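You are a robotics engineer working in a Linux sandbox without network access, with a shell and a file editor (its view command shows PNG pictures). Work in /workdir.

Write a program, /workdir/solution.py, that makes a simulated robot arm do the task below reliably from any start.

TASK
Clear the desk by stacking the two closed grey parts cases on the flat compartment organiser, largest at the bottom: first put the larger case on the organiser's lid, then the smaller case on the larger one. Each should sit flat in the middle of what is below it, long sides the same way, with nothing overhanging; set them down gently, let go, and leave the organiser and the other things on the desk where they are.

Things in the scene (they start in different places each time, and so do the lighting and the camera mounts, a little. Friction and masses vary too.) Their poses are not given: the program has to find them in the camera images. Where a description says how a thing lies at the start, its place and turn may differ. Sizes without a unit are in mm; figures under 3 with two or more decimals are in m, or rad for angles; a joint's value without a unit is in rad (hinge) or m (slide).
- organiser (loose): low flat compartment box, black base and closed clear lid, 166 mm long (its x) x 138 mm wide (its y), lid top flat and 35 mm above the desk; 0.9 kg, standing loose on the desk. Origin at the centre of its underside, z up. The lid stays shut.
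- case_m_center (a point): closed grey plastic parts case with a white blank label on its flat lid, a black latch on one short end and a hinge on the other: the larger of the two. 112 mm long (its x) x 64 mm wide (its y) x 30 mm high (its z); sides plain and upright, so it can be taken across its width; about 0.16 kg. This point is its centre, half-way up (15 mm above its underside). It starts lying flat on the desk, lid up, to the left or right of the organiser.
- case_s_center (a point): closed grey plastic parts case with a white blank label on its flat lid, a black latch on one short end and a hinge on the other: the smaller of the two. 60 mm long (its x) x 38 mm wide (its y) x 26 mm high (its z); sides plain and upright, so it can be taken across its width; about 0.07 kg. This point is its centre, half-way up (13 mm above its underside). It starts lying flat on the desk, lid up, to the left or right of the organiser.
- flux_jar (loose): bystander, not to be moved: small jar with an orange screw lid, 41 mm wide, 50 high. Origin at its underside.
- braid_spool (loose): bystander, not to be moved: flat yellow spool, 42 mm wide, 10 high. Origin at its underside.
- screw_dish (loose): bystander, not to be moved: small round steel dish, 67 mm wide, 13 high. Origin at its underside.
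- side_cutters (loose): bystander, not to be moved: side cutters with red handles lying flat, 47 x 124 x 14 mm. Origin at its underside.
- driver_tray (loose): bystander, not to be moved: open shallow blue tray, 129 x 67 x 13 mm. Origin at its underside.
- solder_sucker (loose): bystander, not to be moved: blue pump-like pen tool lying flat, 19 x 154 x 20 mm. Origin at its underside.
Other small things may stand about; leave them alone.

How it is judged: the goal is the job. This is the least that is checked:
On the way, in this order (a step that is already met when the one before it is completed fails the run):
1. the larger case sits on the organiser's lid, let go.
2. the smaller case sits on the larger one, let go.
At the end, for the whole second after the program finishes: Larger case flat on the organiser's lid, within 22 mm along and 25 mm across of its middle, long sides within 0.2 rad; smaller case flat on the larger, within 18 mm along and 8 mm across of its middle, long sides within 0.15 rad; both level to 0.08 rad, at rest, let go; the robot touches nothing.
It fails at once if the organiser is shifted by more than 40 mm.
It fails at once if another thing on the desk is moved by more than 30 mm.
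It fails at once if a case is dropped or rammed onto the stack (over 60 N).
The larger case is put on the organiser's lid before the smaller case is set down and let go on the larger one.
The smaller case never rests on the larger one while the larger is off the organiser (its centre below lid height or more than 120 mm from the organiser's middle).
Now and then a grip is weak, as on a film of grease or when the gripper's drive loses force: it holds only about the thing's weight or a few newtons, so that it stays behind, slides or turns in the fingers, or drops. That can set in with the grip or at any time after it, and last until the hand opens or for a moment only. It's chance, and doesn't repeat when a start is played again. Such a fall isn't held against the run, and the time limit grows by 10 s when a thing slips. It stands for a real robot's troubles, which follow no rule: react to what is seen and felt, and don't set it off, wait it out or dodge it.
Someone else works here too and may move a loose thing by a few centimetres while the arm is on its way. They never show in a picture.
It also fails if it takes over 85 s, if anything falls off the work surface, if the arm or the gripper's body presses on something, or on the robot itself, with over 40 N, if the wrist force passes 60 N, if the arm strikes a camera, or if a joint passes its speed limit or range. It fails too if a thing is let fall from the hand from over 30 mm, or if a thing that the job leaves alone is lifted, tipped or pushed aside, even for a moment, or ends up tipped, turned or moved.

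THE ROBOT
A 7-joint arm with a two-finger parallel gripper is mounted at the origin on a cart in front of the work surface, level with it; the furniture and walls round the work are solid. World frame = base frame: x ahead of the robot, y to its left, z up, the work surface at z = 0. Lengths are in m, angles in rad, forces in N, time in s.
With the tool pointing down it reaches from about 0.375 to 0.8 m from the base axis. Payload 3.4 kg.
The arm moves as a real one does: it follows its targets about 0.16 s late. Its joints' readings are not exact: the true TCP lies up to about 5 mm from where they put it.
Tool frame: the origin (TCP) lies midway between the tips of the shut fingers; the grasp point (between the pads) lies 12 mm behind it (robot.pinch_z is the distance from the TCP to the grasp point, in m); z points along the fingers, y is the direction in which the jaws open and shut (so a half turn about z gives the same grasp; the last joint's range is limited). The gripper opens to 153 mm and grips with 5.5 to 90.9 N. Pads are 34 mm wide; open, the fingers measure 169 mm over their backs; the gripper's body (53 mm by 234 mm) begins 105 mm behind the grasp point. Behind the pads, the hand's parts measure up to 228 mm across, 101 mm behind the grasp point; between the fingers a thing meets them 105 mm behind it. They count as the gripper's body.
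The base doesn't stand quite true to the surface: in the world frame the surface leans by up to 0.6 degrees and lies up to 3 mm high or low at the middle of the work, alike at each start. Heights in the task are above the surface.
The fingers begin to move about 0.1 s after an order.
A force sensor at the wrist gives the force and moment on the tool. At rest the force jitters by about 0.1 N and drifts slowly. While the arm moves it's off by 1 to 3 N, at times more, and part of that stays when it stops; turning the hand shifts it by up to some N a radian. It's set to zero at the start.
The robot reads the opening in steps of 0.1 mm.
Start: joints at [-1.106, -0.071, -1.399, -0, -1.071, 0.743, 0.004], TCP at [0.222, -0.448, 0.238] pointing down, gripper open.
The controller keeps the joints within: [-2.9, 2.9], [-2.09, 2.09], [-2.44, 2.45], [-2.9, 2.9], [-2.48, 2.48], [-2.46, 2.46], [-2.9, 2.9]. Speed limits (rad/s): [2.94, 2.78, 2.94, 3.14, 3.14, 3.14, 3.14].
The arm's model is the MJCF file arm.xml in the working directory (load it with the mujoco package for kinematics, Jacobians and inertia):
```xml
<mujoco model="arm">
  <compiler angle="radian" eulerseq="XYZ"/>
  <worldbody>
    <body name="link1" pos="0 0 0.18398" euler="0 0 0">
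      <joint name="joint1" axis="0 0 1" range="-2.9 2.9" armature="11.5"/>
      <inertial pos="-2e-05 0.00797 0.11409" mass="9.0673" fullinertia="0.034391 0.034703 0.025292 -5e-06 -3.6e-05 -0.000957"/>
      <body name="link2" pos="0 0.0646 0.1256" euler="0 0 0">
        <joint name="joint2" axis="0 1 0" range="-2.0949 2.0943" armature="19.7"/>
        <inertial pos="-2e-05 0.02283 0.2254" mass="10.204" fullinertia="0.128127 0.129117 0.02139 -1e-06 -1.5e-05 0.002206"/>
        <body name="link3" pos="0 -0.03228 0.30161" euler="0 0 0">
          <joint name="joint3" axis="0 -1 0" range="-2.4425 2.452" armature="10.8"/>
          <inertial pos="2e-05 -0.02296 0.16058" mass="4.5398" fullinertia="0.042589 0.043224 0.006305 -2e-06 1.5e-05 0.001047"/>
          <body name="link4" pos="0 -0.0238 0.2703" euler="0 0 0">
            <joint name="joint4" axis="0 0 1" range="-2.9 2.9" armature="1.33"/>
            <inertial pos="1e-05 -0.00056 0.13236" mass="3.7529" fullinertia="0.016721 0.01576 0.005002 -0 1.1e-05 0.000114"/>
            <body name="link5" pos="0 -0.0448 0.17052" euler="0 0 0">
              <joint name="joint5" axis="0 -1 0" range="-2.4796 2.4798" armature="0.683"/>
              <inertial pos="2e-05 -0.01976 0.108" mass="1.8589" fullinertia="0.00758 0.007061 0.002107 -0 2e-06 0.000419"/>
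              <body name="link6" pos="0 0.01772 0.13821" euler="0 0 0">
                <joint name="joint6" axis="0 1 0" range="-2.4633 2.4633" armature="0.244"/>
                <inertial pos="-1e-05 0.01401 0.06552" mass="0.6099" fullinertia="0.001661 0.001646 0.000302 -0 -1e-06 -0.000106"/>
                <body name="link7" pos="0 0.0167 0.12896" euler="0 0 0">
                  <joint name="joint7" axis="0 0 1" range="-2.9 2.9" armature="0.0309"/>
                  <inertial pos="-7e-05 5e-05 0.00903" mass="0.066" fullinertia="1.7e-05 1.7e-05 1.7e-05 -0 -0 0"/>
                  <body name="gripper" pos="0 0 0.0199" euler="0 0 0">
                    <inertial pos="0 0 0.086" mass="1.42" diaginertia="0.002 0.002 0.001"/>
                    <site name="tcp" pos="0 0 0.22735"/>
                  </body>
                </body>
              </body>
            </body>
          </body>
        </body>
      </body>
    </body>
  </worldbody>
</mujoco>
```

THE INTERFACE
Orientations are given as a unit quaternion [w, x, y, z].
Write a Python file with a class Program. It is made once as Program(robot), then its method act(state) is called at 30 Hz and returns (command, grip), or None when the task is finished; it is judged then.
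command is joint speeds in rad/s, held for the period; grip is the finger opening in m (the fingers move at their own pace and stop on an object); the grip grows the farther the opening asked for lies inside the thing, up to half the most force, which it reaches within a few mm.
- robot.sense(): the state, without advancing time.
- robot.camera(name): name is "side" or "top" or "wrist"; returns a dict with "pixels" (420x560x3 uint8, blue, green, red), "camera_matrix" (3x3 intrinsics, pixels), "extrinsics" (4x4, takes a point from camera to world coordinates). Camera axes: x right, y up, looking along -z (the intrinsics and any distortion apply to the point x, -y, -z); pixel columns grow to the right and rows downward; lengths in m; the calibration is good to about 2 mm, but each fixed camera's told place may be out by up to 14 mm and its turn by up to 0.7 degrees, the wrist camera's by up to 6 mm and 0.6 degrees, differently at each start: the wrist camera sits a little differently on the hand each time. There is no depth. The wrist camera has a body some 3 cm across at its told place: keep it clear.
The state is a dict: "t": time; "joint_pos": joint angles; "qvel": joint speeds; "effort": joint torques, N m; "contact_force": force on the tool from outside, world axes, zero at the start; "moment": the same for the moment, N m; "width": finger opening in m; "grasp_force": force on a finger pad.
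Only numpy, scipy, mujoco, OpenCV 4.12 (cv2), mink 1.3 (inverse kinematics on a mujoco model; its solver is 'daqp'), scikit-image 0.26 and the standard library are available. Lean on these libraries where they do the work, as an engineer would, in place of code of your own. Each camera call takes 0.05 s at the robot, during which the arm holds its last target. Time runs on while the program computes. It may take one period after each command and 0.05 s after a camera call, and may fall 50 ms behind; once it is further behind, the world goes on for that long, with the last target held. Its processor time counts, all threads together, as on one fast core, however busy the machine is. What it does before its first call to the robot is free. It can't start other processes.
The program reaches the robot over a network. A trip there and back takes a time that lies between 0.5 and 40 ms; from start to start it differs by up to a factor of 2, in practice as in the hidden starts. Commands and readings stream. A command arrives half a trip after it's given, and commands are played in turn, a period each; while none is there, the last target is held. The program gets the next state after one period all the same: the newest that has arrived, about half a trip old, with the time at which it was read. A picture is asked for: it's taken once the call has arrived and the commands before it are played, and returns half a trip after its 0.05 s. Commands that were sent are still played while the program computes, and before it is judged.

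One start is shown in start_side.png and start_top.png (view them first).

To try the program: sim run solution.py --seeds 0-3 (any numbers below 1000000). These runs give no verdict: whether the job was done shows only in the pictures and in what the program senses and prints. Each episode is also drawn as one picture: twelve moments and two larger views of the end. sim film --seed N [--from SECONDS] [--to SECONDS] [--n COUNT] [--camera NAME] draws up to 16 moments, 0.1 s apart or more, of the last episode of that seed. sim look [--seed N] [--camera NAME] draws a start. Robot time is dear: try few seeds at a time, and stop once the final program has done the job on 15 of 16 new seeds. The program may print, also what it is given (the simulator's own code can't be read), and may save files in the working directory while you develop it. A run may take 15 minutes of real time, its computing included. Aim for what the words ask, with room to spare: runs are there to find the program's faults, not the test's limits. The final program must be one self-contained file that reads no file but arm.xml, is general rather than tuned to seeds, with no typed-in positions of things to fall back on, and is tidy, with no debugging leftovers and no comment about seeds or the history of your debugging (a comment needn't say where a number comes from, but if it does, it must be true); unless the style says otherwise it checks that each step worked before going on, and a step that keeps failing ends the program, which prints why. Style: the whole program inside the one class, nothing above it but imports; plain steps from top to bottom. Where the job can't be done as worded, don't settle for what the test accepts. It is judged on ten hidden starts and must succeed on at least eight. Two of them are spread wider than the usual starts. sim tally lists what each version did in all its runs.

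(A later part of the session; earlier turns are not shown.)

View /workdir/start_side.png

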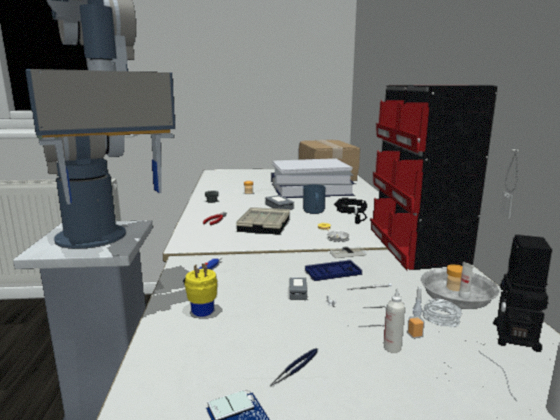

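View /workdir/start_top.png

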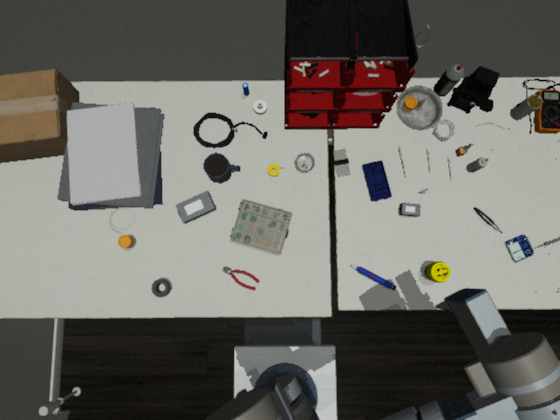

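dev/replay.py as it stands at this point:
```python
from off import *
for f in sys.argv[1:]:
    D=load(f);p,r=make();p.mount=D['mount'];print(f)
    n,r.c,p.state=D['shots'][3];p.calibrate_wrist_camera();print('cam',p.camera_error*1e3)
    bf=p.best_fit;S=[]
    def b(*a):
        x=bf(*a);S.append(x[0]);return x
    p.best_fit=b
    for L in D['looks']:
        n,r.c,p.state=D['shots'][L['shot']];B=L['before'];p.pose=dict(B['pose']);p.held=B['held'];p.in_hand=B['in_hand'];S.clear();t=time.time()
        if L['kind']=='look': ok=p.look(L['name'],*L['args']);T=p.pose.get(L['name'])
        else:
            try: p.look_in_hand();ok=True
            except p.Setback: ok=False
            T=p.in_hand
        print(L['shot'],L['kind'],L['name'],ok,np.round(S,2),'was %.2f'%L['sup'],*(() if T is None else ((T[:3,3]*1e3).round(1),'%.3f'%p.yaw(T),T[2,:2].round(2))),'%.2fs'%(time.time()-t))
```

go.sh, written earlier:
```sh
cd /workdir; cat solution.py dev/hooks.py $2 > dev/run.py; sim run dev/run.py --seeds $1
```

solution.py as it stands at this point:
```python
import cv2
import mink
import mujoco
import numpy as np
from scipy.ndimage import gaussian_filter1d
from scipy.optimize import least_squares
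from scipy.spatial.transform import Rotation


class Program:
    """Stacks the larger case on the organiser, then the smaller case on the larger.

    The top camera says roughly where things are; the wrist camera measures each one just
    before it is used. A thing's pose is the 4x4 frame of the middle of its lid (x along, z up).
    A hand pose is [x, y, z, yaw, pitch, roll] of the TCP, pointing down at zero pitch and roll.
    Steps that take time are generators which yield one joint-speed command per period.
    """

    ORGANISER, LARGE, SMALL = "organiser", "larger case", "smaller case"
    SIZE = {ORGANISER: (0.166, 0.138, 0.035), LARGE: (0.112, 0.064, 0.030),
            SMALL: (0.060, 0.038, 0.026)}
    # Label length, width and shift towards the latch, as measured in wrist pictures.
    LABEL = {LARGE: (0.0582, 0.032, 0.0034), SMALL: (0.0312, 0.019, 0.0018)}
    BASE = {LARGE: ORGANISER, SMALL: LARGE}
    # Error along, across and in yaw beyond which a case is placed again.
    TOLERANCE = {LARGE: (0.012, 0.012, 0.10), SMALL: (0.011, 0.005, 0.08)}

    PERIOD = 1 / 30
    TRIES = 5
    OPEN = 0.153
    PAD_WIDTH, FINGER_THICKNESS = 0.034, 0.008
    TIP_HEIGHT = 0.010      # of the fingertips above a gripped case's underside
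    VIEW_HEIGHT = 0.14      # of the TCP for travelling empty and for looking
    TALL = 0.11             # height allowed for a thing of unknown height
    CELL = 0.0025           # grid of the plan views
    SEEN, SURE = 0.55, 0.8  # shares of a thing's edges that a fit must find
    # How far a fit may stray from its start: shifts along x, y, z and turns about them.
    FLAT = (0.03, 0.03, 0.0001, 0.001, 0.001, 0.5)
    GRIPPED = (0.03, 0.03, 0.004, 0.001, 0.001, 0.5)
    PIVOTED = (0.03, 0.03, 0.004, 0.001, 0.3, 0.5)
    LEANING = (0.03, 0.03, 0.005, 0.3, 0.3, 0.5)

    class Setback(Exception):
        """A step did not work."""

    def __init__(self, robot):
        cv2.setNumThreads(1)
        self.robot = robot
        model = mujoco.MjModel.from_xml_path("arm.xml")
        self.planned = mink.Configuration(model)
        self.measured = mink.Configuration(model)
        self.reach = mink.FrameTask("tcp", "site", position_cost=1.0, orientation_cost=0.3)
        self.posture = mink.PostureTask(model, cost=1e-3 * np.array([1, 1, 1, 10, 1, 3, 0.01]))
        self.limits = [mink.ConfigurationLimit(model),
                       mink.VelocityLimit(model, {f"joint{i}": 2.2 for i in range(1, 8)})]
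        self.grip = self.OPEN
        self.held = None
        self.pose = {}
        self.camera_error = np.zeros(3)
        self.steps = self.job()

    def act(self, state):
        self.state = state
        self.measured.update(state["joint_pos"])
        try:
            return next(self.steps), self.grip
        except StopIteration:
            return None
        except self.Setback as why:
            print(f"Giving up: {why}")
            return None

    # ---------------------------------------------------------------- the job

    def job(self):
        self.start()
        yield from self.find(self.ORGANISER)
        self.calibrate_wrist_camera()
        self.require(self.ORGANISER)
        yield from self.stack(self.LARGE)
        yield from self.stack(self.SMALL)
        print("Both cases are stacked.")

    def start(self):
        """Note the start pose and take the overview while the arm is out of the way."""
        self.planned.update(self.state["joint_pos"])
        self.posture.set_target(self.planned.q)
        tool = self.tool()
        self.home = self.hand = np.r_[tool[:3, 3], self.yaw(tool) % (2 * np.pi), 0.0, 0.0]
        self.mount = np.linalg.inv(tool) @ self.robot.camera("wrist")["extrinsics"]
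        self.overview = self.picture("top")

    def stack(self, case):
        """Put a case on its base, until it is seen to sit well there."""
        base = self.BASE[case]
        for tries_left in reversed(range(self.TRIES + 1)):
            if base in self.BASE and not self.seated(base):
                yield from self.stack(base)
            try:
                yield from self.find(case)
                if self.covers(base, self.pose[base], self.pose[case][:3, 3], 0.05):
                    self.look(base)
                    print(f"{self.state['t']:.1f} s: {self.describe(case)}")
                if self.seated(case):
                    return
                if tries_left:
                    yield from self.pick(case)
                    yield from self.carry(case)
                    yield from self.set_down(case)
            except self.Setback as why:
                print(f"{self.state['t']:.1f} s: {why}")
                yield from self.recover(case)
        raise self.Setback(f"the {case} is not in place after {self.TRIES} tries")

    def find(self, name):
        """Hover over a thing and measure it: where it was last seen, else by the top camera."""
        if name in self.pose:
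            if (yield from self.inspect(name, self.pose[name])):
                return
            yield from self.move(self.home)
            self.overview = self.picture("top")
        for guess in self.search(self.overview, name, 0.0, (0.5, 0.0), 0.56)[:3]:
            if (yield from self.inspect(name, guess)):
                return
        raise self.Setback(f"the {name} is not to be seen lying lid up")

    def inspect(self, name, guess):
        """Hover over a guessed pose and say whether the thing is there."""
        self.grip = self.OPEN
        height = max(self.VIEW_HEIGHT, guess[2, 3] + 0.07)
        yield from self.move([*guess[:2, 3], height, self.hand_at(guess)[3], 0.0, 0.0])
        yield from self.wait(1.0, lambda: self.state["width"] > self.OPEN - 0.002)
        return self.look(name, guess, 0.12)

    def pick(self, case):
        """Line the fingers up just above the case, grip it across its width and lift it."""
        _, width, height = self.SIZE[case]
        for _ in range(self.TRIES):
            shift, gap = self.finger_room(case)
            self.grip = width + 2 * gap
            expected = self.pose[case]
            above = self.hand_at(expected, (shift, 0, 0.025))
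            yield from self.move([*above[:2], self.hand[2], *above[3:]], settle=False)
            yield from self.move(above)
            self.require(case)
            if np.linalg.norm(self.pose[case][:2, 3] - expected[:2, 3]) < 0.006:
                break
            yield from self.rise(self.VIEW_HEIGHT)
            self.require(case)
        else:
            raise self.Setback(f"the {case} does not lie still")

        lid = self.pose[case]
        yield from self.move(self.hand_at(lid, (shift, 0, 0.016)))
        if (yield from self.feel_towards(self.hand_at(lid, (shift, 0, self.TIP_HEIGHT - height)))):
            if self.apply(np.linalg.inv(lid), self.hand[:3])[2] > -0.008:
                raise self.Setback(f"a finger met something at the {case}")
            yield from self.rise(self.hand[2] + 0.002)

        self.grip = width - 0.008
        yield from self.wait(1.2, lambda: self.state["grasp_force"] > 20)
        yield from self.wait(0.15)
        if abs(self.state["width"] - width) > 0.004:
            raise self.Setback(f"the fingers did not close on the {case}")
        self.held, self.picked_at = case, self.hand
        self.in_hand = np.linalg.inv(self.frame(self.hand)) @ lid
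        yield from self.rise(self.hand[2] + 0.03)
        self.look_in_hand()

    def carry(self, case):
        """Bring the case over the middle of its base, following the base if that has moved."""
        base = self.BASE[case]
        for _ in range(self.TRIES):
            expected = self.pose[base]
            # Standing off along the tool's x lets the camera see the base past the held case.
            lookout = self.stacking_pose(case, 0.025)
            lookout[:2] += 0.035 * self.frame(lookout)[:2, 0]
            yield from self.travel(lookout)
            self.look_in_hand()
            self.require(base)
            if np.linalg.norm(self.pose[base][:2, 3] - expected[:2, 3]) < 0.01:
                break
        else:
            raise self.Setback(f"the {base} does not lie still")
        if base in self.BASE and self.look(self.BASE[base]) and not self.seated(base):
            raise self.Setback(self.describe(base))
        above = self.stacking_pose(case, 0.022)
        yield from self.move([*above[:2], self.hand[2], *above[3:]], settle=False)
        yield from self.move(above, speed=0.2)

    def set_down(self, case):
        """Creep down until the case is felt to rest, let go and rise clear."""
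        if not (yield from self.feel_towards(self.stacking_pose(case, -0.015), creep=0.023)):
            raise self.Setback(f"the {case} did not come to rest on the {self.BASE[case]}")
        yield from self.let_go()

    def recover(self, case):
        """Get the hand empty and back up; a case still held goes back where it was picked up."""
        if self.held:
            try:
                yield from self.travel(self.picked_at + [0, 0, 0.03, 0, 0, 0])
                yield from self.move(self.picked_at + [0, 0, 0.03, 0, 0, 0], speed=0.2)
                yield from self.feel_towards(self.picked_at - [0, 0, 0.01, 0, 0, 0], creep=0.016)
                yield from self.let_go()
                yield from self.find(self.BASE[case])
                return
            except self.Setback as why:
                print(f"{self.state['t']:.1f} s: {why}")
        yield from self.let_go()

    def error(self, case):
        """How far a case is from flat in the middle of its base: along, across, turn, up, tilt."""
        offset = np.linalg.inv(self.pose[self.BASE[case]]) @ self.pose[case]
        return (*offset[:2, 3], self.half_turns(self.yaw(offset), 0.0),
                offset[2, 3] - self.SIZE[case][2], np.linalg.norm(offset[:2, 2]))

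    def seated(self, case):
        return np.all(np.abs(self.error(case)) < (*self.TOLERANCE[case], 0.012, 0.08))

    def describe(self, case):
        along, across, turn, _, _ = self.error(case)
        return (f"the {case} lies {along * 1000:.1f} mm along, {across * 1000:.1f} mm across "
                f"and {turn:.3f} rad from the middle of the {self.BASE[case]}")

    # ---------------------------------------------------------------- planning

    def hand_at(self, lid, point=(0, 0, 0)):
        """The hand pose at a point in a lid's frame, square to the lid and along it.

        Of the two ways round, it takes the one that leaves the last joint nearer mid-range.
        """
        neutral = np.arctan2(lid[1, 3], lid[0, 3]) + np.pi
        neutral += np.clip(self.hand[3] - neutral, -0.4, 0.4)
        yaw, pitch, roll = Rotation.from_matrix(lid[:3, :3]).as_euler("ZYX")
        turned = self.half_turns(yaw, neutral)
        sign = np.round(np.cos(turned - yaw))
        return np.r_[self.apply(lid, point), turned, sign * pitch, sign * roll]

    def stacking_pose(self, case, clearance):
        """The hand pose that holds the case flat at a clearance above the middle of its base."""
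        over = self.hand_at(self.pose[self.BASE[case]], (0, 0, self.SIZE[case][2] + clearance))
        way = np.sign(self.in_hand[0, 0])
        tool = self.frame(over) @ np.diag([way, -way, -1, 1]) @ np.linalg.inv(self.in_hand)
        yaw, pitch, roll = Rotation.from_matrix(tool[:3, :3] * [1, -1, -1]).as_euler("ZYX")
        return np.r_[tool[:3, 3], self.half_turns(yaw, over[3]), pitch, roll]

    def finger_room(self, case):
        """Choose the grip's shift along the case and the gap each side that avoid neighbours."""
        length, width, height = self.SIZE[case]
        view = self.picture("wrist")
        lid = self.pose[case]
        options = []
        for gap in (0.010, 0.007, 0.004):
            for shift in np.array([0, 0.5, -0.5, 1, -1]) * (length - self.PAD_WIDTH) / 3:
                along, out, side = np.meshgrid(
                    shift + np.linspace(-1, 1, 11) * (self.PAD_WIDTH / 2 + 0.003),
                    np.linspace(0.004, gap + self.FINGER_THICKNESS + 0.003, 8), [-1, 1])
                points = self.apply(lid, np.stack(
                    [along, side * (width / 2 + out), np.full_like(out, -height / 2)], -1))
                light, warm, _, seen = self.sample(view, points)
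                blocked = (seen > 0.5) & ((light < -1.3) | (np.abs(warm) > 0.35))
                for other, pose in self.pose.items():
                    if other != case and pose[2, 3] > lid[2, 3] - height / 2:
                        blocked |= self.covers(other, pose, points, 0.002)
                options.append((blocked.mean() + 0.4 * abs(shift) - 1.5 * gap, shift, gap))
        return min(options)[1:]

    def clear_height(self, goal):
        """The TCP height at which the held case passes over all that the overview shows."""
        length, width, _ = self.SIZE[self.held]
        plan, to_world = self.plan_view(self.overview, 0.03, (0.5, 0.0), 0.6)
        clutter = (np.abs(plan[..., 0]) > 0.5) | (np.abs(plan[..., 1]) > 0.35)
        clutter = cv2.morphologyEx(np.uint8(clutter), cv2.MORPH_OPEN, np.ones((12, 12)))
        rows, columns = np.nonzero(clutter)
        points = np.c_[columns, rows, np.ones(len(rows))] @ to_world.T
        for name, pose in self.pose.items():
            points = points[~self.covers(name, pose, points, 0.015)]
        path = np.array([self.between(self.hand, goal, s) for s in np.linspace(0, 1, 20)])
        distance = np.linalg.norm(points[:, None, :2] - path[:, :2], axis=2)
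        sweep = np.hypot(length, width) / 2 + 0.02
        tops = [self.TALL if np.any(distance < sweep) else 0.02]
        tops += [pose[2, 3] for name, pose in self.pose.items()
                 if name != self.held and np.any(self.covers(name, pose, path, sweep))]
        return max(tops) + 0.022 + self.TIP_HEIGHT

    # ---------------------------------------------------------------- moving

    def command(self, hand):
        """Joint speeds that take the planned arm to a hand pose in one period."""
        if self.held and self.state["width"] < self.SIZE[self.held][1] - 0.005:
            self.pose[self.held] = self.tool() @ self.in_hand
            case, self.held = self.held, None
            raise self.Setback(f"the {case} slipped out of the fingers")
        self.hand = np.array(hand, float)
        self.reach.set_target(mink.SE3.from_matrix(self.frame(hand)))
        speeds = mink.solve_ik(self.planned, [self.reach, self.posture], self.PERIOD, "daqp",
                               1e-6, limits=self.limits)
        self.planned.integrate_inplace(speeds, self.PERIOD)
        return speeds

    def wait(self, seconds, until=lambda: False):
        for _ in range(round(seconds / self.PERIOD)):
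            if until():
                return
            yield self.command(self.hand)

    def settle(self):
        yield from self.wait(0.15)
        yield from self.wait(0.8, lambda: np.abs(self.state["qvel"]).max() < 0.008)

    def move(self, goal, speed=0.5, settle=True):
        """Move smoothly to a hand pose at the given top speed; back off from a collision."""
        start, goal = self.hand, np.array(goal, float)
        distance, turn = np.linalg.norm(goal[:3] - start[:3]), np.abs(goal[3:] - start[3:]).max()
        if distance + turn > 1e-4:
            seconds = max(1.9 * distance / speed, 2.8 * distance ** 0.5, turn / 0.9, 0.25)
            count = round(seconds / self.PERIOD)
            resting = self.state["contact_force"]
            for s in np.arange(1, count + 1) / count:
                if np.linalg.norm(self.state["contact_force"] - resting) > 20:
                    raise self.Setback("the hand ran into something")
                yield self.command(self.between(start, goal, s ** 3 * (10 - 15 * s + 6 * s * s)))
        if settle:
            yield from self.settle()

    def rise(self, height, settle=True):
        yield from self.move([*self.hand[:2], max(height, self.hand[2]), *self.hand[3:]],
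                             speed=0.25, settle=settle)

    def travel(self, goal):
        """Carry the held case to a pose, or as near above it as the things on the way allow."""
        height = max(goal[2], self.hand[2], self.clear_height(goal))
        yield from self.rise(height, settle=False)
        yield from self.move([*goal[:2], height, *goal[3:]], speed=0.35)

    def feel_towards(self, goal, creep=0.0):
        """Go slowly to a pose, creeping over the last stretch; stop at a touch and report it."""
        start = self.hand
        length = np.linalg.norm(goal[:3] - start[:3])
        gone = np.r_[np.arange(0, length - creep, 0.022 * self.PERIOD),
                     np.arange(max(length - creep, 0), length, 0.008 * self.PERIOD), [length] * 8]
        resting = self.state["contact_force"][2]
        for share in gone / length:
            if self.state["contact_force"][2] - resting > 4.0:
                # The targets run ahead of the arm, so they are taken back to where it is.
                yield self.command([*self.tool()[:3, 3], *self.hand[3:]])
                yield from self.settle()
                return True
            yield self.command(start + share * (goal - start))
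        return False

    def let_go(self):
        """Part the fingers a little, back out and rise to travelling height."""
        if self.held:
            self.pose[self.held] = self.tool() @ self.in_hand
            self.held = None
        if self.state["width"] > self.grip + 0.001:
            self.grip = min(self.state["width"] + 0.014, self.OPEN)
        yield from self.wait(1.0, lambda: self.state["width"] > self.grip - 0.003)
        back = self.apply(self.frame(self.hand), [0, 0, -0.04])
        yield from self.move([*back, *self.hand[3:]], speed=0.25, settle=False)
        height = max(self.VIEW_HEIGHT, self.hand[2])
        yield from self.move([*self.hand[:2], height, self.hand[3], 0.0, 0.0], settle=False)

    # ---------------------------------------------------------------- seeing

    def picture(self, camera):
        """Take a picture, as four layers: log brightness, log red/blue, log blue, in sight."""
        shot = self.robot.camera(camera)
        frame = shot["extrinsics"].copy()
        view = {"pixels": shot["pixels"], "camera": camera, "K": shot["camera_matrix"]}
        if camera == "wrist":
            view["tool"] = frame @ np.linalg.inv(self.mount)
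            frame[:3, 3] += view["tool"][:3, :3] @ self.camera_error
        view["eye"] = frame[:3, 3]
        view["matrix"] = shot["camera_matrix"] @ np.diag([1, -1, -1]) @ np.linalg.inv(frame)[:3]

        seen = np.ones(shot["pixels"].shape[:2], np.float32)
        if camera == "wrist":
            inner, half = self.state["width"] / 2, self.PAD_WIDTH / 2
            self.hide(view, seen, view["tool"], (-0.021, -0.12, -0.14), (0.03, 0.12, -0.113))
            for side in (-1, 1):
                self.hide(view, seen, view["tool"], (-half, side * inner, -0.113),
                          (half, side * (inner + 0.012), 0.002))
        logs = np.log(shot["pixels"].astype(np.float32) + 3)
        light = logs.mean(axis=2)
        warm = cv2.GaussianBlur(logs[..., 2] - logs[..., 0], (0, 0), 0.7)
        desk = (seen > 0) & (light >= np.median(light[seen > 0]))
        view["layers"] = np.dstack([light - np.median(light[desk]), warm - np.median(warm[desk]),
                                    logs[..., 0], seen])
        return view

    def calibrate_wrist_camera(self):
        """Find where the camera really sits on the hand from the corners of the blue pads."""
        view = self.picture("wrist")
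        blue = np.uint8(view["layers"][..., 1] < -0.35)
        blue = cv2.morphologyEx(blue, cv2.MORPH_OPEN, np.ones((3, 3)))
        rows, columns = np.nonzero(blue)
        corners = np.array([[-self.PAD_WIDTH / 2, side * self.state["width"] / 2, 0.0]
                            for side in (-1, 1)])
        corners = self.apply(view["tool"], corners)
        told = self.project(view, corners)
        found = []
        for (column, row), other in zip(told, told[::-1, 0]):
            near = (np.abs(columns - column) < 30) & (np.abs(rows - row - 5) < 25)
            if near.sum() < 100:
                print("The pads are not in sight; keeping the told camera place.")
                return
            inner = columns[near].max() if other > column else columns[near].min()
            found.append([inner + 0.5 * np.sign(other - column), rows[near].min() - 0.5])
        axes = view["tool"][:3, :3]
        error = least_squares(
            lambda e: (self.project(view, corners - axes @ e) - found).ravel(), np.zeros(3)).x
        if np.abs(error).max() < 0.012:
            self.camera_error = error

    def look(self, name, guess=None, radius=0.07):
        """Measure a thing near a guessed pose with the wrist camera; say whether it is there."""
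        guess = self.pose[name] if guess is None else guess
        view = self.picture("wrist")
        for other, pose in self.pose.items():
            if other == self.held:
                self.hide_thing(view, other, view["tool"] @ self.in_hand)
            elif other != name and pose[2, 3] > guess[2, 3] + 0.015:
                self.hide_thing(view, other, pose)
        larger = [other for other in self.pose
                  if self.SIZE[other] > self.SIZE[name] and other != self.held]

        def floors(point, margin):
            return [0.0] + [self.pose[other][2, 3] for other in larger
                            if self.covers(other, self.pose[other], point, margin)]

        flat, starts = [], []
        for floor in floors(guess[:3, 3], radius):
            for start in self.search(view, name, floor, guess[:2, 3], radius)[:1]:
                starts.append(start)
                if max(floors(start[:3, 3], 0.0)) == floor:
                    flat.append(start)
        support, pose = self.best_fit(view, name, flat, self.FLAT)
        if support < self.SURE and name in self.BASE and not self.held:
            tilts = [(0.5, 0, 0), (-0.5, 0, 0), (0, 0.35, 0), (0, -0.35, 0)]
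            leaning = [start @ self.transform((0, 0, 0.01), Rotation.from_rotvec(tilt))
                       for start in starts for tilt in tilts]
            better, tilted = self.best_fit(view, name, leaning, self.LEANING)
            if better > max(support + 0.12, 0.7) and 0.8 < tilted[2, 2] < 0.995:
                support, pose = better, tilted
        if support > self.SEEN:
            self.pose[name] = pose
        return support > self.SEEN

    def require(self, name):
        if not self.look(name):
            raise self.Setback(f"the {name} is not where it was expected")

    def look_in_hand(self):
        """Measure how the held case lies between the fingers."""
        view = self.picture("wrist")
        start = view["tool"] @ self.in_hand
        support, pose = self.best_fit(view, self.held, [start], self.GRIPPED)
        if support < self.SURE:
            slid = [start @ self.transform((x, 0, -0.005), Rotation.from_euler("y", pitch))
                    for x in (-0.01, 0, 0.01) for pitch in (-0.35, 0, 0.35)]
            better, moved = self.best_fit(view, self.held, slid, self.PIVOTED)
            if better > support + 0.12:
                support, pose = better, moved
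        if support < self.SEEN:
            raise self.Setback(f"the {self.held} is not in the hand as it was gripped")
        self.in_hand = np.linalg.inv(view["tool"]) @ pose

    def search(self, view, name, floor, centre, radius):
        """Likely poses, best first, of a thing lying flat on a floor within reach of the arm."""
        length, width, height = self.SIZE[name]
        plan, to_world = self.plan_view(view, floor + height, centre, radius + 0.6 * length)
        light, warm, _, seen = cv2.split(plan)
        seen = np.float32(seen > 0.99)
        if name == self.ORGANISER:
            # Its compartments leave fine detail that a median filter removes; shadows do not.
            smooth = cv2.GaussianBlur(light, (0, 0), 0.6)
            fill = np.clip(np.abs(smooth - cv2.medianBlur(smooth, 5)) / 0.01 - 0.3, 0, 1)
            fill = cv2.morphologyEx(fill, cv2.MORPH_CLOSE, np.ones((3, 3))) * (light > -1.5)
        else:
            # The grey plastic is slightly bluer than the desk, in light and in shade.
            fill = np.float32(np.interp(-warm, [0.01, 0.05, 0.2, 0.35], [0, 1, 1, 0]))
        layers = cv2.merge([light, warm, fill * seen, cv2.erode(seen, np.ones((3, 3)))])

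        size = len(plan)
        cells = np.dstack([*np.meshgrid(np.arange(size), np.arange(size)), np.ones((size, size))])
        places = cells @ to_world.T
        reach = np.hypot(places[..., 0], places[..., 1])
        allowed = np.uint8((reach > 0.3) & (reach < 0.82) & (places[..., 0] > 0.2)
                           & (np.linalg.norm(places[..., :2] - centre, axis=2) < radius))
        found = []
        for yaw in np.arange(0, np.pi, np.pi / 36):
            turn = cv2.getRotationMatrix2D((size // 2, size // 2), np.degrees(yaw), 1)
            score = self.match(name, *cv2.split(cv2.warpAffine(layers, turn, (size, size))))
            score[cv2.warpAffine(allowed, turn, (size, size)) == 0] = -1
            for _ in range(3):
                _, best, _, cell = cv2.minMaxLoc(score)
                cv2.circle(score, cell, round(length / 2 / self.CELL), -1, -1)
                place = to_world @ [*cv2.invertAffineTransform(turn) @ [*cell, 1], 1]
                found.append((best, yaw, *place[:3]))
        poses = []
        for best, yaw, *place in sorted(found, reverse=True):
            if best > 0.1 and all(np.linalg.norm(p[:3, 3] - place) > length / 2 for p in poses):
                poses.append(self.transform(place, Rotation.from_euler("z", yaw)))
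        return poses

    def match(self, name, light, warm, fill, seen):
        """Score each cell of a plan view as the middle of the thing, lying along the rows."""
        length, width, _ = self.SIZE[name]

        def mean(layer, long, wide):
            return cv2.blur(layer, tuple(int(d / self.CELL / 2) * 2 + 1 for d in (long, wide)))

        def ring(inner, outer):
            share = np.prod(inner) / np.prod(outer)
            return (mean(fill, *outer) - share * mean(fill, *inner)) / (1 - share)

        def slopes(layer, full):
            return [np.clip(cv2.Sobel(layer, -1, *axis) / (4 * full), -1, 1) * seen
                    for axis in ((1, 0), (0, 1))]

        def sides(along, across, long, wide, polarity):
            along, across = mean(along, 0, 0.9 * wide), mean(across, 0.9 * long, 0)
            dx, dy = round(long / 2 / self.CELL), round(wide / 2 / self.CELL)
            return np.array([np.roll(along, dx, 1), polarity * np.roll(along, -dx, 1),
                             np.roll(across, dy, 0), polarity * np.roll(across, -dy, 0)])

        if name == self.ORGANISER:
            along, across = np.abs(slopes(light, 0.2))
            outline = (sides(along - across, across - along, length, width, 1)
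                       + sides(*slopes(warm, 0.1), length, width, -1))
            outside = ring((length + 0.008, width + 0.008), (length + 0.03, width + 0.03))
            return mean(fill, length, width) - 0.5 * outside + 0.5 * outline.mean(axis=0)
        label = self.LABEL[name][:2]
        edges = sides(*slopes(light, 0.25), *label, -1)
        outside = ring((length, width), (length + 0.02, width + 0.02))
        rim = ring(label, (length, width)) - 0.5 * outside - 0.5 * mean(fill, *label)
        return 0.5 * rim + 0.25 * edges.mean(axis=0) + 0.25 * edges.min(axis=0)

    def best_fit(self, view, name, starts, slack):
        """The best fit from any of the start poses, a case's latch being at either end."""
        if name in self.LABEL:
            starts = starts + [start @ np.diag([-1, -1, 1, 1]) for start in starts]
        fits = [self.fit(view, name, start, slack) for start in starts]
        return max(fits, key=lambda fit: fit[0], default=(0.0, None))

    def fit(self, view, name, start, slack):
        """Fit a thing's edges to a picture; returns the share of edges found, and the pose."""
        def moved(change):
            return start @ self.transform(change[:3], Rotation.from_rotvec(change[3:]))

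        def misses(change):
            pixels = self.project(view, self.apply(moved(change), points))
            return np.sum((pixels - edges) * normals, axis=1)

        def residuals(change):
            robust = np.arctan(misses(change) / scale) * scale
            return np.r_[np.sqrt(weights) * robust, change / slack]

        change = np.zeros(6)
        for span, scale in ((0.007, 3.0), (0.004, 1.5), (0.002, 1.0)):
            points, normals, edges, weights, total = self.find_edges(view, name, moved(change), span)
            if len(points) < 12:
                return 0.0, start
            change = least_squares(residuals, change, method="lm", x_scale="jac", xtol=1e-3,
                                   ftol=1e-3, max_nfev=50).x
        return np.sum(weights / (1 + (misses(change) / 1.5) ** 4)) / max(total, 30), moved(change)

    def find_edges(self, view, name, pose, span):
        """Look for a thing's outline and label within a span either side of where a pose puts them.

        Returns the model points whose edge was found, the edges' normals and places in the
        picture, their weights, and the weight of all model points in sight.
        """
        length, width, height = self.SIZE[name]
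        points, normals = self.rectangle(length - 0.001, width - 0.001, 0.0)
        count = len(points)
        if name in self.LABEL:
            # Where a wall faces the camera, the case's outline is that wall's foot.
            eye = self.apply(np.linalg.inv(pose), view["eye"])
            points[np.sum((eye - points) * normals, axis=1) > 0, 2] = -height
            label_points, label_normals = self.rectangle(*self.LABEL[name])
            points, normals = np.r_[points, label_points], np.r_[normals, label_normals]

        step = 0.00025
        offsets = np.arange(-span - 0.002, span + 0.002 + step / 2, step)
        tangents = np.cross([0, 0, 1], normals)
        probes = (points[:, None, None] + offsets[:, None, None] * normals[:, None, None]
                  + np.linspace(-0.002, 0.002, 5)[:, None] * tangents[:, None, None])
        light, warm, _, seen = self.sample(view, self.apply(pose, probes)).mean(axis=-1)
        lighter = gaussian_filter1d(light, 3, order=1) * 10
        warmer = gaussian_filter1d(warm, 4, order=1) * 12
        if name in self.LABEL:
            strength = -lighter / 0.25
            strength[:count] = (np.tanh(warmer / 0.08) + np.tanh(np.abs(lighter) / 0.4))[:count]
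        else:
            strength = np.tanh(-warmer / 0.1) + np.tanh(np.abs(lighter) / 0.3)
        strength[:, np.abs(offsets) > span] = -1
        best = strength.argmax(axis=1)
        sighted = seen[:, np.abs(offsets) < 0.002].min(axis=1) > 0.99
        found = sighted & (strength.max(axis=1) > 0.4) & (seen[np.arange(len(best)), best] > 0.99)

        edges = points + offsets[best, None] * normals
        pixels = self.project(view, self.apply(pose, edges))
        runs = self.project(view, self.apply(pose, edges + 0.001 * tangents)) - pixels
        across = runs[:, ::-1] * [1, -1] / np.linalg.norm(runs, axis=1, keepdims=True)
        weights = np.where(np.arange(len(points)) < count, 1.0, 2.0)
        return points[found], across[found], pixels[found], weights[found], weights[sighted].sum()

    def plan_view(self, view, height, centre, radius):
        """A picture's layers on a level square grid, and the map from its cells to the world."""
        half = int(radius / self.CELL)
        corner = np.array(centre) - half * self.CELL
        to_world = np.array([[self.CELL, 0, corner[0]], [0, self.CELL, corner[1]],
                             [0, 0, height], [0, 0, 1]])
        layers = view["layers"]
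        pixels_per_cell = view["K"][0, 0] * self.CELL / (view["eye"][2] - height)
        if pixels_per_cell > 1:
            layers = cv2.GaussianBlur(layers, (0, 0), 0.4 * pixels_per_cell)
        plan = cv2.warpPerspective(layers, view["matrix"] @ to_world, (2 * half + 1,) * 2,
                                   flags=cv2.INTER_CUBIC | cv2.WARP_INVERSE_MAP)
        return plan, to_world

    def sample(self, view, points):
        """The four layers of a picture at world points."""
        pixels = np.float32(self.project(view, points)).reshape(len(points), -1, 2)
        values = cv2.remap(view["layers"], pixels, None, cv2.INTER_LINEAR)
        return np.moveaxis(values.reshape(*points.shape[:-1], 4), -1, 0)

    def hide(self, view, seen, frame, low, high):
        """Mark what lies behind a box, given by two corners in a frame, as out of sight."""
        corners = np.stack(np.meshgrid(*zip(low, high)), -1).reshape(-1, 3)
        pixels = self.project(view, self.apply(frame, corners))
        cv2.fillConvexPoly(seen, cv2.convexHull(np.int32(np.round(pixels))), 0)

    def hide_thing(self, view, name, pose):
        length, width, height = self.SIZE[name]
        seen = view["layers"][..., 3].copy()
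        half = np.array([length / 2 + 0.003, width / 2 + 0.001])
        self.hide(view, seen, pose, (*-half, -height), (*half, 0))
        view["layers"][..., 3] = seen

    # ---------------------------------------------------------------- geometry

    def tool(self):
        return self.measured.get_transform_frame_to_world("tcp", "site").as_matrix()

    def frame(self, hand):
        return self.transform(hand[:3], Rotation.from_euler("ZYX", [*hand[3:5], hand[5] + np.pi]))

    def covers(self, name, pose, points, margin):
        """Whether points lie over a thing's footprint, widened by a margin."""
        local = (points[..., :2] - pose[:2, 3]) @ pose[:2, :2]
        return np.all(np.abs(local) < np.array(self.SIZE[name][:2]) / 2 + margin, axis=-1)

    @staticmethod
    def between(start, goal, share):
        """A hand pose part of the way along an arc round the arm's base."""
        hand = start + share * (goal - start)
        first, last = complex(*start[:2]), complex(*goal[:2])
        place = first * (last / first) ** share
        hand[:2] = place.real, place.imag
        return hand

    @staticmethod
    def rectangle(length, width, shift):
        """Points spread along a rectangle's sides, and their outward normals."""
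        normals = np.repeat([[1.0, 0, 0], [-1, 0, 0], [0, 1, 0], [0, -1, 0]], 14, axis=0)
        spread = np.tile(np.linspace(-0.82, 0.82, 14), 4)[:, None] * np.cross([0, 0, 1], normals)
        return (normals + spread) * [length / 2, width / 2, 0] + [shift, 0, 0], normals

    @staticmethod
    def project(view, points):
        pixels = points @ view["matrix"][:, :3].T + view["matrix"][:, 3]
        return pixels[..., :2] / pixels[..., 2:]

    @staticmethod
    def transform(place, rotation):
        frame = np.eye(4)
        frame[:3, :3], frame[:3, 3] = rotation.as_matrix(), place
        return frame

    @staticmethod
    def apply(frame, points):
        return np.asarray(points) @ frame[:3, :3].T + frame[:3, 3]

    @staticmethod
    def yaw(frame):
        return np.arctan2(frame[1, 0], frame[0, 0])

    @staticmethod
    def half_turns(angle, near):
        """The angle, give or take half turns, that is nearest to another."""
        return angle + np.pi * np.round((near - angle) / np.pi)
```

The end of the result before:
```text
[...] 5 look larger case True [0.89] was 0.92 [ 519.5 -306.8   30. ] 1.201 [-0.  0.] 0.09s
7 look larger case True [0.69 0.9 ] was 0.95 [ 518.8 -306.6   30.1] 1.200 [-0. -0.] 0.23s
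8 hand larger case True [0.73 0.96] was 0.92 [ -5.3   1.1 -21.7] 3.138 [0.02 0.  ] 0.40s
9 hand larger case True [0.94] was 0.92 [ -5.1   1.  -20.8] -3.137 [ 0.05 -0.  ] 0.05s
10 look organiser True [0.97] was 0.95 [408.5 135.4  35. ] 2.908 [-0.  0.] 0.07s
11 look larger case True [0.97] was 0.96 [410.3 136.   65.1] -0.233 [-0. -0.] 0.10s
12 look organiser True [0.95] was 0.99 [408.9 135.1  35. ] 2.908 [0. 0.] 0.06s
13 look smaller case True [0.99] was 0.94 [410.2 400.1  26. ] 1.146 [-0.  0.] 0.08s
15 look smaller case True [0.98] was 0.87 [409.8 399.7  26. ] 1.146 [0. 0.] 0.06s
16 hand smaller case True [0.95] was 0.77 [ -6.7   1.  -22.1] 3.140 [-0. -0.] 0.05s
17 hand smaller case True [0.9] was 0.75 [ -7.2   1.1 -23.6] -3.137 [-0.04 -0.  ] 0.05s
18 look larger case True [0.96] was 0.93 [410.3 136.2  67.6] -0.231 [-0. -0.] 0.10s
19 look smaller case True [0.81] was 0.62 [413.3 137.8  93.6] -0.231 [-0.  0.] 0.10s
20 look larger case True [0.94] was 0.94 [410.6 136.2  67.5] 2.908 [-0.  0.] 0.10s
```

```bash
cd /workdir; sed -i 's/FLAT = (0.03, 0.03, 0.0001,/FLAT = (0.03, 0.03, 0.0007,/' solution.py; python dev/replay.py data/r*; bash dev/go.sh 2-5
```

```text
data/r1799218752381129022.pkl
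cam [-4.2456 -2.6394  2.492 ]
2 look organiser True [0.98] was 0.99 [408.5 135.4  36.4] 2.910 [0. 0.] 0.11s
4 look organiser True [0.99] was 0.99 [408.5 135.4  36.4] 2.909 [0. 0.] 0.07s
5 look larger case True [0.93] was 0.92 [ 519.5 -306.1   31.7] 1.200 [-0.  0.] 0.10s
7 look larger case True [0.85] was 0.95 [ 518.7 -305.2   33. ] 1.199 [-0. -0.] 0.08s
8 hand larger case True [0.73 0.96] was 0.92 [ -5.3   1.1 -21.7] 3.138 [0.02 0.  ] 0.41s
9 hand larger case True [0.94] was 0.92 [ -5.1   1.  -20.8] -3.137 [ 0.05 -0.  ] 0.06s
10 look organiser True [0.97] was 0.95 [408.4 135.5  35.7] 2.909 [-0.  0.] 0.06s
11 look larger case True [0.97] was 0.96 [410.5 136.   66. ] -0.234 [-0. -0.] 0.09s
12 look organiser True [0.98] was 0.99 [409.  135.1  36.2] 2.908 [0. 0.] 0.06s
13 look smaller case True [0.99] was 0.94 [410.2 400.2  26.4] 1.146 [-0.  0.] 0.08s
15 look smaller case True [0.98] was 0.87 [409.8 399.6  26. ] 1.146 [-0.  0.] 0.07s
16 hand smaller case True [0.95] was 0.77 [ -6.7   1.  -22.1] 3.140 [-0. -0.] 0.05s
17 hand smaller case True [0.9] was 0.75 [ -7.2   1.1 -23.6] -3.137 [-0.04 -0.  ] 0.05s
18 look larger case True [0.96] was 0.93 [410.3 136.2  67.8] -0.231 [-0. -0.] 0.10s
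19 look smaller case True [0.81] was 0.62 [413.4 137.8  93.4] -0.231 [-0.  0.] 0.11s
20 look larger case True [0.94] was 0.94 [410.6 136.2  67.3] 2.908 [-0.  0.] 0.11s
seed 2: stopped at 40.30 s: the force at the wrist passed 60 N (40.3 s, 3.24 s of it while the program computed)
  peaks (forces smoothed over 0.04 s; joint_speed as a share of its limit): {'wrist_N': 60.69, 'joint_speed': 0.65}; upsets: ['case_m was moved 19 mm at 1.8 s']
  printed:
    data/r1799219055088943449.pkl
      3.2 look organiser True [0.95] [473.2  87.   36.1] 1.943 [0. 0.]
    cam [-5.4  1.9 -1.8]
      3.2 look organiser True [0.93] [476.7  82.7  37. ] 1.943 [0. 0.]
      5.7 look larger case True [0.93] [ 458.7 -309.3   31.8] 1.006 [0. 0.]
      7.2 look larger case True [0.85] [ 458.3 -309.1   32.9] 1.013 [0. 0.]
      10.9 hand larger case True [0.89] [ -1.9   0.4 -26.5] 0.005 [0. 0.]
      14.0 hand larger case True [0.9] [ -1.7   0.4 -26.4] 0.007 [0. 0.]
      14.0 look organiser True [0.78] [476.8  82.4  36.2] 1.942 [-0.  0.]
      touch 16.6 s, 4.7 mm vs expected
      18.7 look larger case True [0.9] [476.9  83.3  68.1] 1.946 [0. 0.]
      18.7 look organiser True [0.93] [476.7  82.7  37. ] 1.942 [0. 0.]
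    18.7 s: the larger case lies 0.4 mm along, -0.4 mm across and 0.004 rad from the middle of the organiser
      21.4 look smaller case True [0.98] [427.4 233.8  26.5] -2.736 [-0.  0.]
      23.0 look smaller case True [0.97] [426.7 233.5  27.2] -2.745 [ 0. -0.]
      26.5 hand smaller case True [0.93] [ -0.5   0.3 -18.9] -0.000 [ 0. -0.]
      29.4 hand smaller case True [0.95] [  2.9   0.5 -19.3] -3.131 [-0.  0.]
      29.4 look larger case True [0.87] [475.4  86.   68.1] 1.941 [ 0. -0.]
      29.4 look organiser True [0.65] [473.7  85.7  35.9] 1.940 [ 0. -0.]
      touch 32.5 s, 2.1 mm vs expected
      34.5 look smaller case True [0.91] [475.7  89.8  94.7] -1.195 [0. 0.]
      34.5 look larger case True [0.42 0.8 ] [433.3  68.1  67.7] -1.186 [0.26 0.46]
    34.5 s: the smaller case lies 2.9 mm along, 54.7 mm across and -0.132 rad from the middle of the larger case
      room smaller case [-0.0087  0.007 ]
      36.3 look smaller case False [0.55 0.92] [475.7  89.8  94.7] -1.195 [0. 0.]
    36.3 s: the smaller case is not where it was expected
      38.6 look larger case True [0.56 0.69] [429.4  65.7  66.6] 1.946 [ 0. -0.]
      38.6 look organiser True [0.67] [476.6  87.8  35.5] 1.949 [-0. -0.]
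    38.6 s: the larger case lies -3.0 mm along, 52.1 mm across and -0.003 rad from the middle of the organiser
      room larger case [-0.026  0.007]
seed 3: stopped at 85.00 s: out of time (85.0 s, 12.16 s of it while the program computed)
  peaks (forces smoothed over 0.04 s; joint_speed as a share of its limit): {'wrist_N': 48.65, 'joint_speed': 0.76}; upsets: ['case_m was moved 25 mm at 1.6 s']
  printed:
    data/r1799219055252817709.pkl
      3.0 look organiser True [0.68] [422.   69.9  35.5] 2.020 [-0.  0.]
    cam [-1.5  0.3  1. ]
      3.0 look organiser True [0.68] [425.4  67.2  35.8] 2.004 [-0.  0.]
      5.7 look larger case True [0.96] [ 511.5 -278.    32.2] -0.866 [-0. -0.]
      7.3 look larger case True [0.88] [ 511.6 -278.7   33.7] -0.864 [-0. -0.]
      11.1 hand larger case True [0.91] [ -0.1  -0.7 -20.7] -3.139 [-0.  0.]
      14.0 hand larger case True [0.94] [ -0.   -0.7 -21.1] 3.139 [-0.  0.]
      14.0 look organiser True [0.7] [424.4  70.2  35.6] 2.017 [-0.  0.]
      touch 17.0 s, 1.2 mm vs expected
      19.0 look larger case True [0.95] [426.   71.   67.7] -1.130 [-0. -0.]
      19.0 look organiser True [0.57] [423.2  69.4  36.2] 2.019 [0. 0.]
    19.0 s: the larger case lies 0.2 mm along, -3.3 mm across and -0.008 rad from the middle of the organiser
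      21.4 look smaller case True [0.98] [360.7 409.   26.9] 2.437 [0. 0.]
      22.9 look smaller case True [0.87] [360.3 407.8  27. ] 2.439 [-0. -0.]
      26.5 hand smaller case True [0.96] [ -0.8  -0.3 -17.5] 0.001 [ 0. -0.]
      29.1 hand smaller case True [0.97] [ -1.1  -0.2 -19.3] 0.002 [0. 0.]
      29.1 look larger case True [0.96] [426.   70.6  67. ] -1.133 [ 0. -0.]
      29.1 look organiser True [0.66] [424.7  70.5  35.8] 2.017 [-0.  0.]
      touch 32.0 s, 4.0 mm vs expected
      34.0 look smaller case True [0.82] [426.5  72.1  93.7] 2.009 [-0. -0.]
      34.0 look larger case True [0.57 0.8 ] [462.8 105.9  31.7] -1.106 [-0.18 -0.32]
    34.0 s: the smaller case lies 2.5 mm along, -65.8 mm across and -0.086 rad from the middle of the larger case
      room smaller case [0.0087 0.01  ]
      35.8 look smaller case False [0.47 0.85] [426.5  72.1  93.7] 2.009 [-0. -0.]
    35.8 s: the smaller case is not where it was expected
      37.8 look larger case True [0.69 0.76] [470.3  98.8  66.5] -1.101 [ 0. -0.]
      37.8 look organiser True [0.67] [423.6  70.   35.9] 2.026 [0. 0.]
    37.8 s: the larger case lies 5.3 mm along, -54.6 mm across and 0.015 rad from the middle of the organiser
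      room larger case [0.026 0.01 ]
      39.6 look larger case True [0.56 0.73] [488.2  63.4  72.6] 2.071 [-0.33  0.06]
    40.2 s: the hand ran into something
      41.5 look larger case True [0.61 0.78] [472.4  94.7  66.1] -1.096 [ 0.26 -0.05]
      41.5 look organiser True [0.77] [423.7  68.3  35.1] 2.022 [0. 0.]
    41.5 s: the larger case lies 2.6 mm along, -55.4 mm across and 0.023 rad from the middle of the organiser
      room larger case [0.026 0.01 ]
      43.3 look larger case True [0.71 0.82] [481.   78.9  66. ] -1.136 [-0. -0.]
      44.6 look larger case True [0.54 0.76] [476.   96.1  86.8] -1.128 [-0.08 -0.35]
      room larger case [0.026 0.01 ]
      46.4 look larger case False [0.45 0.64] [476.   96.1  86.8] -1.128 [-0.08 -0.35]
    46.4 s: the larger case is not where it was expected
      48.5 look larger case True [0.68 0.78] [424.5  70.2  66.2] -1.120 [-0.  0.]
      48.5 look organiser True [0.62] [426.5  70.9  36.3] 2.015 [0. 0.]
    48.5 s: the larger case lies 0.3 mm along, 2.2 mm across and 0.006 rad from the middle of the organiser
      49.8 look smaller case True [0.78 0.85] [426.6  72.3  93.2] 2.016 [-0. -0.]
      49.8 look larger case True [0.61 0.78] [462.7 106.2  30.5] -1.109 [-0.19 -0.31]
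    49.8 s: the smaller case lies 2.3 mm along, -65.2 mm across and -0.076 rad from the middle of the larger case
      52.0 look smaller case False [0.27 0.71] [426.6  72.3  93.2] 2.016 [-0. -0.]
    52.0 s: the smaller case is not where it was expected
      54.0 look larger case True [0.65 0.77] [482.6  75.9  78.5] -1.100 [ 0.32 -0.03]
      54.0 look organiser True [0.73] [422.7  71.8  35.6] 2.026 [0. 0.]
    54.0 s: the larger case lies -22.7 mm along, -55.6 mm across and 0.016 rad from the middle of the organiser
      room larger case [0.026 0.01 ]
      56.0 look larger case True [0.47 0.82] [472.8  68.1  18.3] 2.021 [-0.01 -0.31]
      57.1 look larger case False [0. 0.] [472.8  68.1  18.3] 2.021 [-0.01 -0.31]
    57.1 s: the larger case is not where it was expected
      59.0 look larger case False [0.29 0.4 ] [472.8  68.1  18.3] 2.021 [-0.01 -0.31]
      64.5 look larger case True [0.69 0.82] [372.3  81.2  84.1] -1.145 [-0.08  0.17]
      64.5 look organiser True [0.76] [425.2  70.2  35.6] 2.023 [ 0. -0.]
    64.5 s: the larger case lies 33.0 mm along, 42.7 mm across and -0.027 rad from the middle of the organiser
      room larger case [-0.026  0.01 ]
      66.6 look larger case False [0.47 0.69] [372.3  81.2  84.1] -1.145 [-0.08  0.17]
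    66.6 s: the larger case is not where it was expected
      68.5 look larger case True [0.64 0.71] [426.6  71.1  65.7] -1.126 [-0.  0.]
      68.5 look organiser True [0.57] [423.4  70.4  35.9] 2.026 [ 0. -0.]
    68.5 s: the larger case lies -0.8 mm along, -3.3 mm across and -0.010 rad from the middle of the organiser
      70.0 look smaller case True [0.77 0.85] [426.7  72.2  93. ] 2.029 [-0.  0.]
      70.0 look larger case True [0.6 0.8] [465.7  99.3  34.1] 2.029 [0.08 0.34]
    70.0 s: the smaller case lies -2.1 mm along, 64.2 mm across and -0.029 rad from the middle of the larger case
      72.2 look smaller case False [0.26 0.71] [426.7  72.2  93. ] 2.029 [-0.  0.]
    72.2 s: the smaller case is not where it was expected
      74.3 look larger case True [0.67 0.75] [470.4  97.8  66. ] -1.102 [-0. -0.]
      74.3 look organiser True [0.66] [423.6  69.6  35.8] 2.028 [0. 0.]
    74.3 s: the larger case lies 4.6 mm along, -54.5 mm across and 0.012 rad from the middle of the organiser
      room larger case [0.026 0.01 ]
      76.1 look larger case True [0.55 0.72] [488.3  63.2  72.6] 2.070 [-0.33  0.07]
    76.7 s: the hand ran into something
      78.0 look larger case True [0.6  0.79] [472.7  94.4  66.9] -1.097 [ 0.26 -0.04]
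      78.0 look organiser True [0.79] [423.6  68.   35.1] 2.025 [-0.  0.]
    78.0 s: the larger case lies 2.2 mm along, -55.7 mm across and 0.020 rad from the middle of the organiser
      room larger case [0.026 0.004]
      79.8 look larger case True [0.72 0.82] [480.9  79.1  66.1] -1.133 [-0. -0.]
      81.1 look larger case False [0.5  0.79] [480.9  79.1  66.1] -1.133 [-0. -0.]
    81.1 s: the larger case is not where it was expected
      83.2 look larger case True [0.57 0.78] [484.   69.3  65.4] -1.137 [-0. -0.]
      83.2 look organiser True [0.73] [426.   63.8  34.5] 2.015 [-0.  0.]
    83.2 s: the larger case lies -20.0 mm along, -54.7 mm across and -0.010 rad from the middle of the organiser
      room larger case [0.026 0.01 ]
seed 4: ran (37.65 s, 2.11 s of it while the program computed)
  peaks (forces smoothed over 0.04 s; joint_speed as a share of its limit): {'wrist_N': 14.22, 'joint_speed': 0.68}
  printed:
    data/r1799219055368058323.pkl
      2.9 look organiser True [0.9] [487.9 -24.7  36.1] 1.762 [ 0. -0.]
    cam [-0.2  0.6 -5.7]
      2.9 look organiser True [0.71] [489.3 -25.1  36.8] 1.767 [0. 0.]
      5.6 look larger case True [0.95] [ 532.8 -259.2   32.7] 0.184 [-0.  0.]
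      7.2 look larger case True [0.9] [ 531.7 -259.3   33.3] 0.182 [-0. -0.]
      10.9 hand larger case True [0.89] [ -1.4   0.2 -24.3] 3.137 [ 0. -0.]
      13.6 hand larger case True [0.88] [ -1.6   0.3 -25.3] 3.141 [ 0. -0.]
      13.6 look organiser True [0.89] [488.9 -25.2  36.5] 1.760 [-0.  0.]
      touch 16.1 s, 5.1 mm vs expected
      18.1 look larger case True [0.91] [489.5 -24.   68. ] -1.380 [-0. -0.]
      18.1 look organiser True [0.78] [490.1 -29.7  35.4] 1.765 [-0.  0.]
    18.1 s: the larger case lies 5.8 mm along, -0.4 mm across and -0.004 rad from the middle of the organiser
      22.2 look smaller case True [0.99] [623.  329.8  26.6] -1.509 [ 0. -0.]
      23.7 look smaller case True [0.98] [622.4 329.7  27.5] -1.509 [ 0. -0.]
      27.2 hand smaller case True [0.99] [ -0.8   0.3 -19. ] -0.004 [-0.  0.]
      high carry
      30.7 hand smaller case True [0.98] [ -0.9   0.3 -19.2] 0.001 [-0. -0.]
      30.7 look larger case True [0.9] [488.1 -20.9  66.3] -1.388 [-0.  0.]
      30.7 look organiser True [0.72] [485.3 -20.8  35.6] 1.760 [-0. -0.]
      touch 33.8 s, 5.1 mm vs expected
      35.8 look smaller case True [0.82] [490.3 -25.6  93.1] 1.751 [ 0. -0.]
      35.8 look larger case False [0.51 0.78] [488.1 -20.9  66.3] -1.388 [-0.  0.]
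    35.8 s: the smaller case lies 5.0 mm along, 1.2 mm across and -0.003 rad from the middle of the larger case
    Both cases are stacked.
seed 5: stopped at 105.01 s: out of time (105.01 s, 4.02 s of it while the program computed)
  peaks (forces smoothed over 0.04 s; joint_speed as a share of its limit): {'wrist_N': 13.97, 'joint_speed': 0.38}
  printed:
    data/r1799219055268202189.pkl
      3.1 look organiser True [0.78] [436.2 110.5  34.9] 2.328 [-0.  0.]
    cam [ 2.8  2.1 -5.4]
      3.1 look organiser True [0.66] [434.8 114.1  35.1] 2.352 [-0.  0.]
      5.3 look larger case True [0.95] [523.9 322.1  31.5] 2.781 [-0.  0.]
      6.7 look larger case True [0.91] [516.7 324.1  32.6] -0.360 [-0. -0.]
      7.8 look larger case True [0.94] [523.9 322.   31.6] 2.780 [-0.  0.]
      9.3 look larger case True [0.91] [516.6 324.2  32.5] -0.361 [-0. -0.]
      10.4 look larger case True [0.93] [523.8 322.   31.6] 2.778 [-0.  0.]
      11.8 look larger case True [0.91] [516.7 324.2  32.6] -0.359 [-0. -0.]
      13.0 look larger case True [0.93] [523.9 322.   31.6] 2.780 [-0.  0.]
      14.4 look larger case True [0.92] [516.7 324.2  32.5] -0.361 [-0. -0.]
      15.5 look larger case True [0.93] [523.8 322.   31.6] 2.780 [-0.  0.]
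      17.0 look larger case True [0.9] [523.3 321.7  33. ] 2.779 [0. 0.]
      20.7 hand larger case True [0.88] [ -0.9   0.3 -24. ] -0.002 [0. 0.]
      22.8 hand larger case True [0.89] [ -0.8   0.2 -24.1] 0.001 [0. 0.]
      22.8 look organiser True [0.59] [437.4 120.2  35. ] 2.324 [ 0. -0.]
      touch 24.9 s, 7.8 mm vs expected
      26.9 look larger case True [0.92] [436.7 121.   67.1] 2.331 [0. 0.]
      26.9 look organiser True [0.78] [433.4 115.9  36.1] 2.323 [-0.  0.]
    26.9 s: the larger case lies 1.5 mm along, -5.9 mm across and 0.008 rad from the middle of the organiser
      29.2 look smaller case False [0.53 0.67]
      32.2 look smaller case True [0.94] [ 560.2 -297.2   27.5] -1.011 [-0.  0.]
      33.7 look smaller case True [0.93] [ 559.1 -296.7   28.8] -1.014 [-0.  0.]
    36.9 s: the smaller case slipped out of the fingers
      39.1 look smaller case True [0.96] [ 559.3 -297.3   27.4] -1.027 [-0.  0.]
      40.5 look smaller case True [0.92] [ 558.5 -296.9   28.9] -1.020 [-0.  0.]
      44.1 hand smaller case True [0.71 0.97] [ -4.9  -0.  -22.2] 0.009 [-0.02 -0.  ]
      47.9 hand smaller case True [0.97] [ -1.6   0.1 -23.2] -3.131 [0.02 0.  ]
      47.9 look larger case False [0.48] [436.7 121.   67.1] 2.331 [0. 0.]
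    47.9 s: the larger case is not where it was expected
      touch 54.1 s, -4.9 mm vs expected
      57.7 look larger case True [0.93] [436.9 120.9  67.5] 2.330 [0. 0.]
      59.9 look smaller case True [0.96] [ 558.9 -297.4   27.4] -1.030 [-0.  0.]
      61.4 look smaller case True [0.93] [ 558.  -297.    28.9] -1.029 [-0.  0.]
      64.9 hand smaller case True [0.68 0.97] [ -1.1  -0.1 -21.8] -3.135 [0.03 0.  ]
      68.8 hand smaller case True [0.87] [ -1.9   0.3 -25. ] -3.134 [0.03 0.  ]
      68.8 look larger case False [0.46] [436.9 120.9  67.5] 2.330 [0. 0.]
    68.8 s: the larger case is not where it was expected
      touch 74.9 s, -4.9 mm vs expected
      78.6 look larger case True [0.9] [436.8 121.   67.6] 2.329 [0. 0.]
      80.8 look smaller case True [0.97] [ 558.3 -297.5   27.5] -1.040 [-0.  0.]
      82.2 look smaller case True [0.92] [ 557.6 -297.2   28.9] -1.037 [-0.  0.]
    85.5 s: the smaller case slipped out of the fingers
      87.6 look smaller case True [0.96] [ 557.6 -297.6   27.3] -1.047 [-0.  0.]
      89.1 look smaller case True [0.93] [ 556.9 -297.3   28.9] -1.043 [-0.  0.]
      92.6 hand smaller case True [0.72 0.99] [ -1.3  -0.1 -22. ] -3.136 [0.01 0.  ]
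      96.4 hand smaller case True [0.62 0.96] [ -1.2  -0.1 -21.8] -3.133 [0.03 0.  ]
      96.4 look larger case False [0.47] [436.8 121.   67.6] 2.329 [0. 0.]
    96.4 s: the larger case is not where it was expected
      touch 102.8 s, -4.9 mm vs expected
seed 2 drawn, picture: /workdir/pics/film_9_2.png
seed 3 drawn, picture: /workdir/pics/film_9_3.png
seed 4 drawn, picture: /workdir/pics/film_9_4.png
seed 5 drawn, picture: /workdir/pics/film_9_5.png
4 run
```

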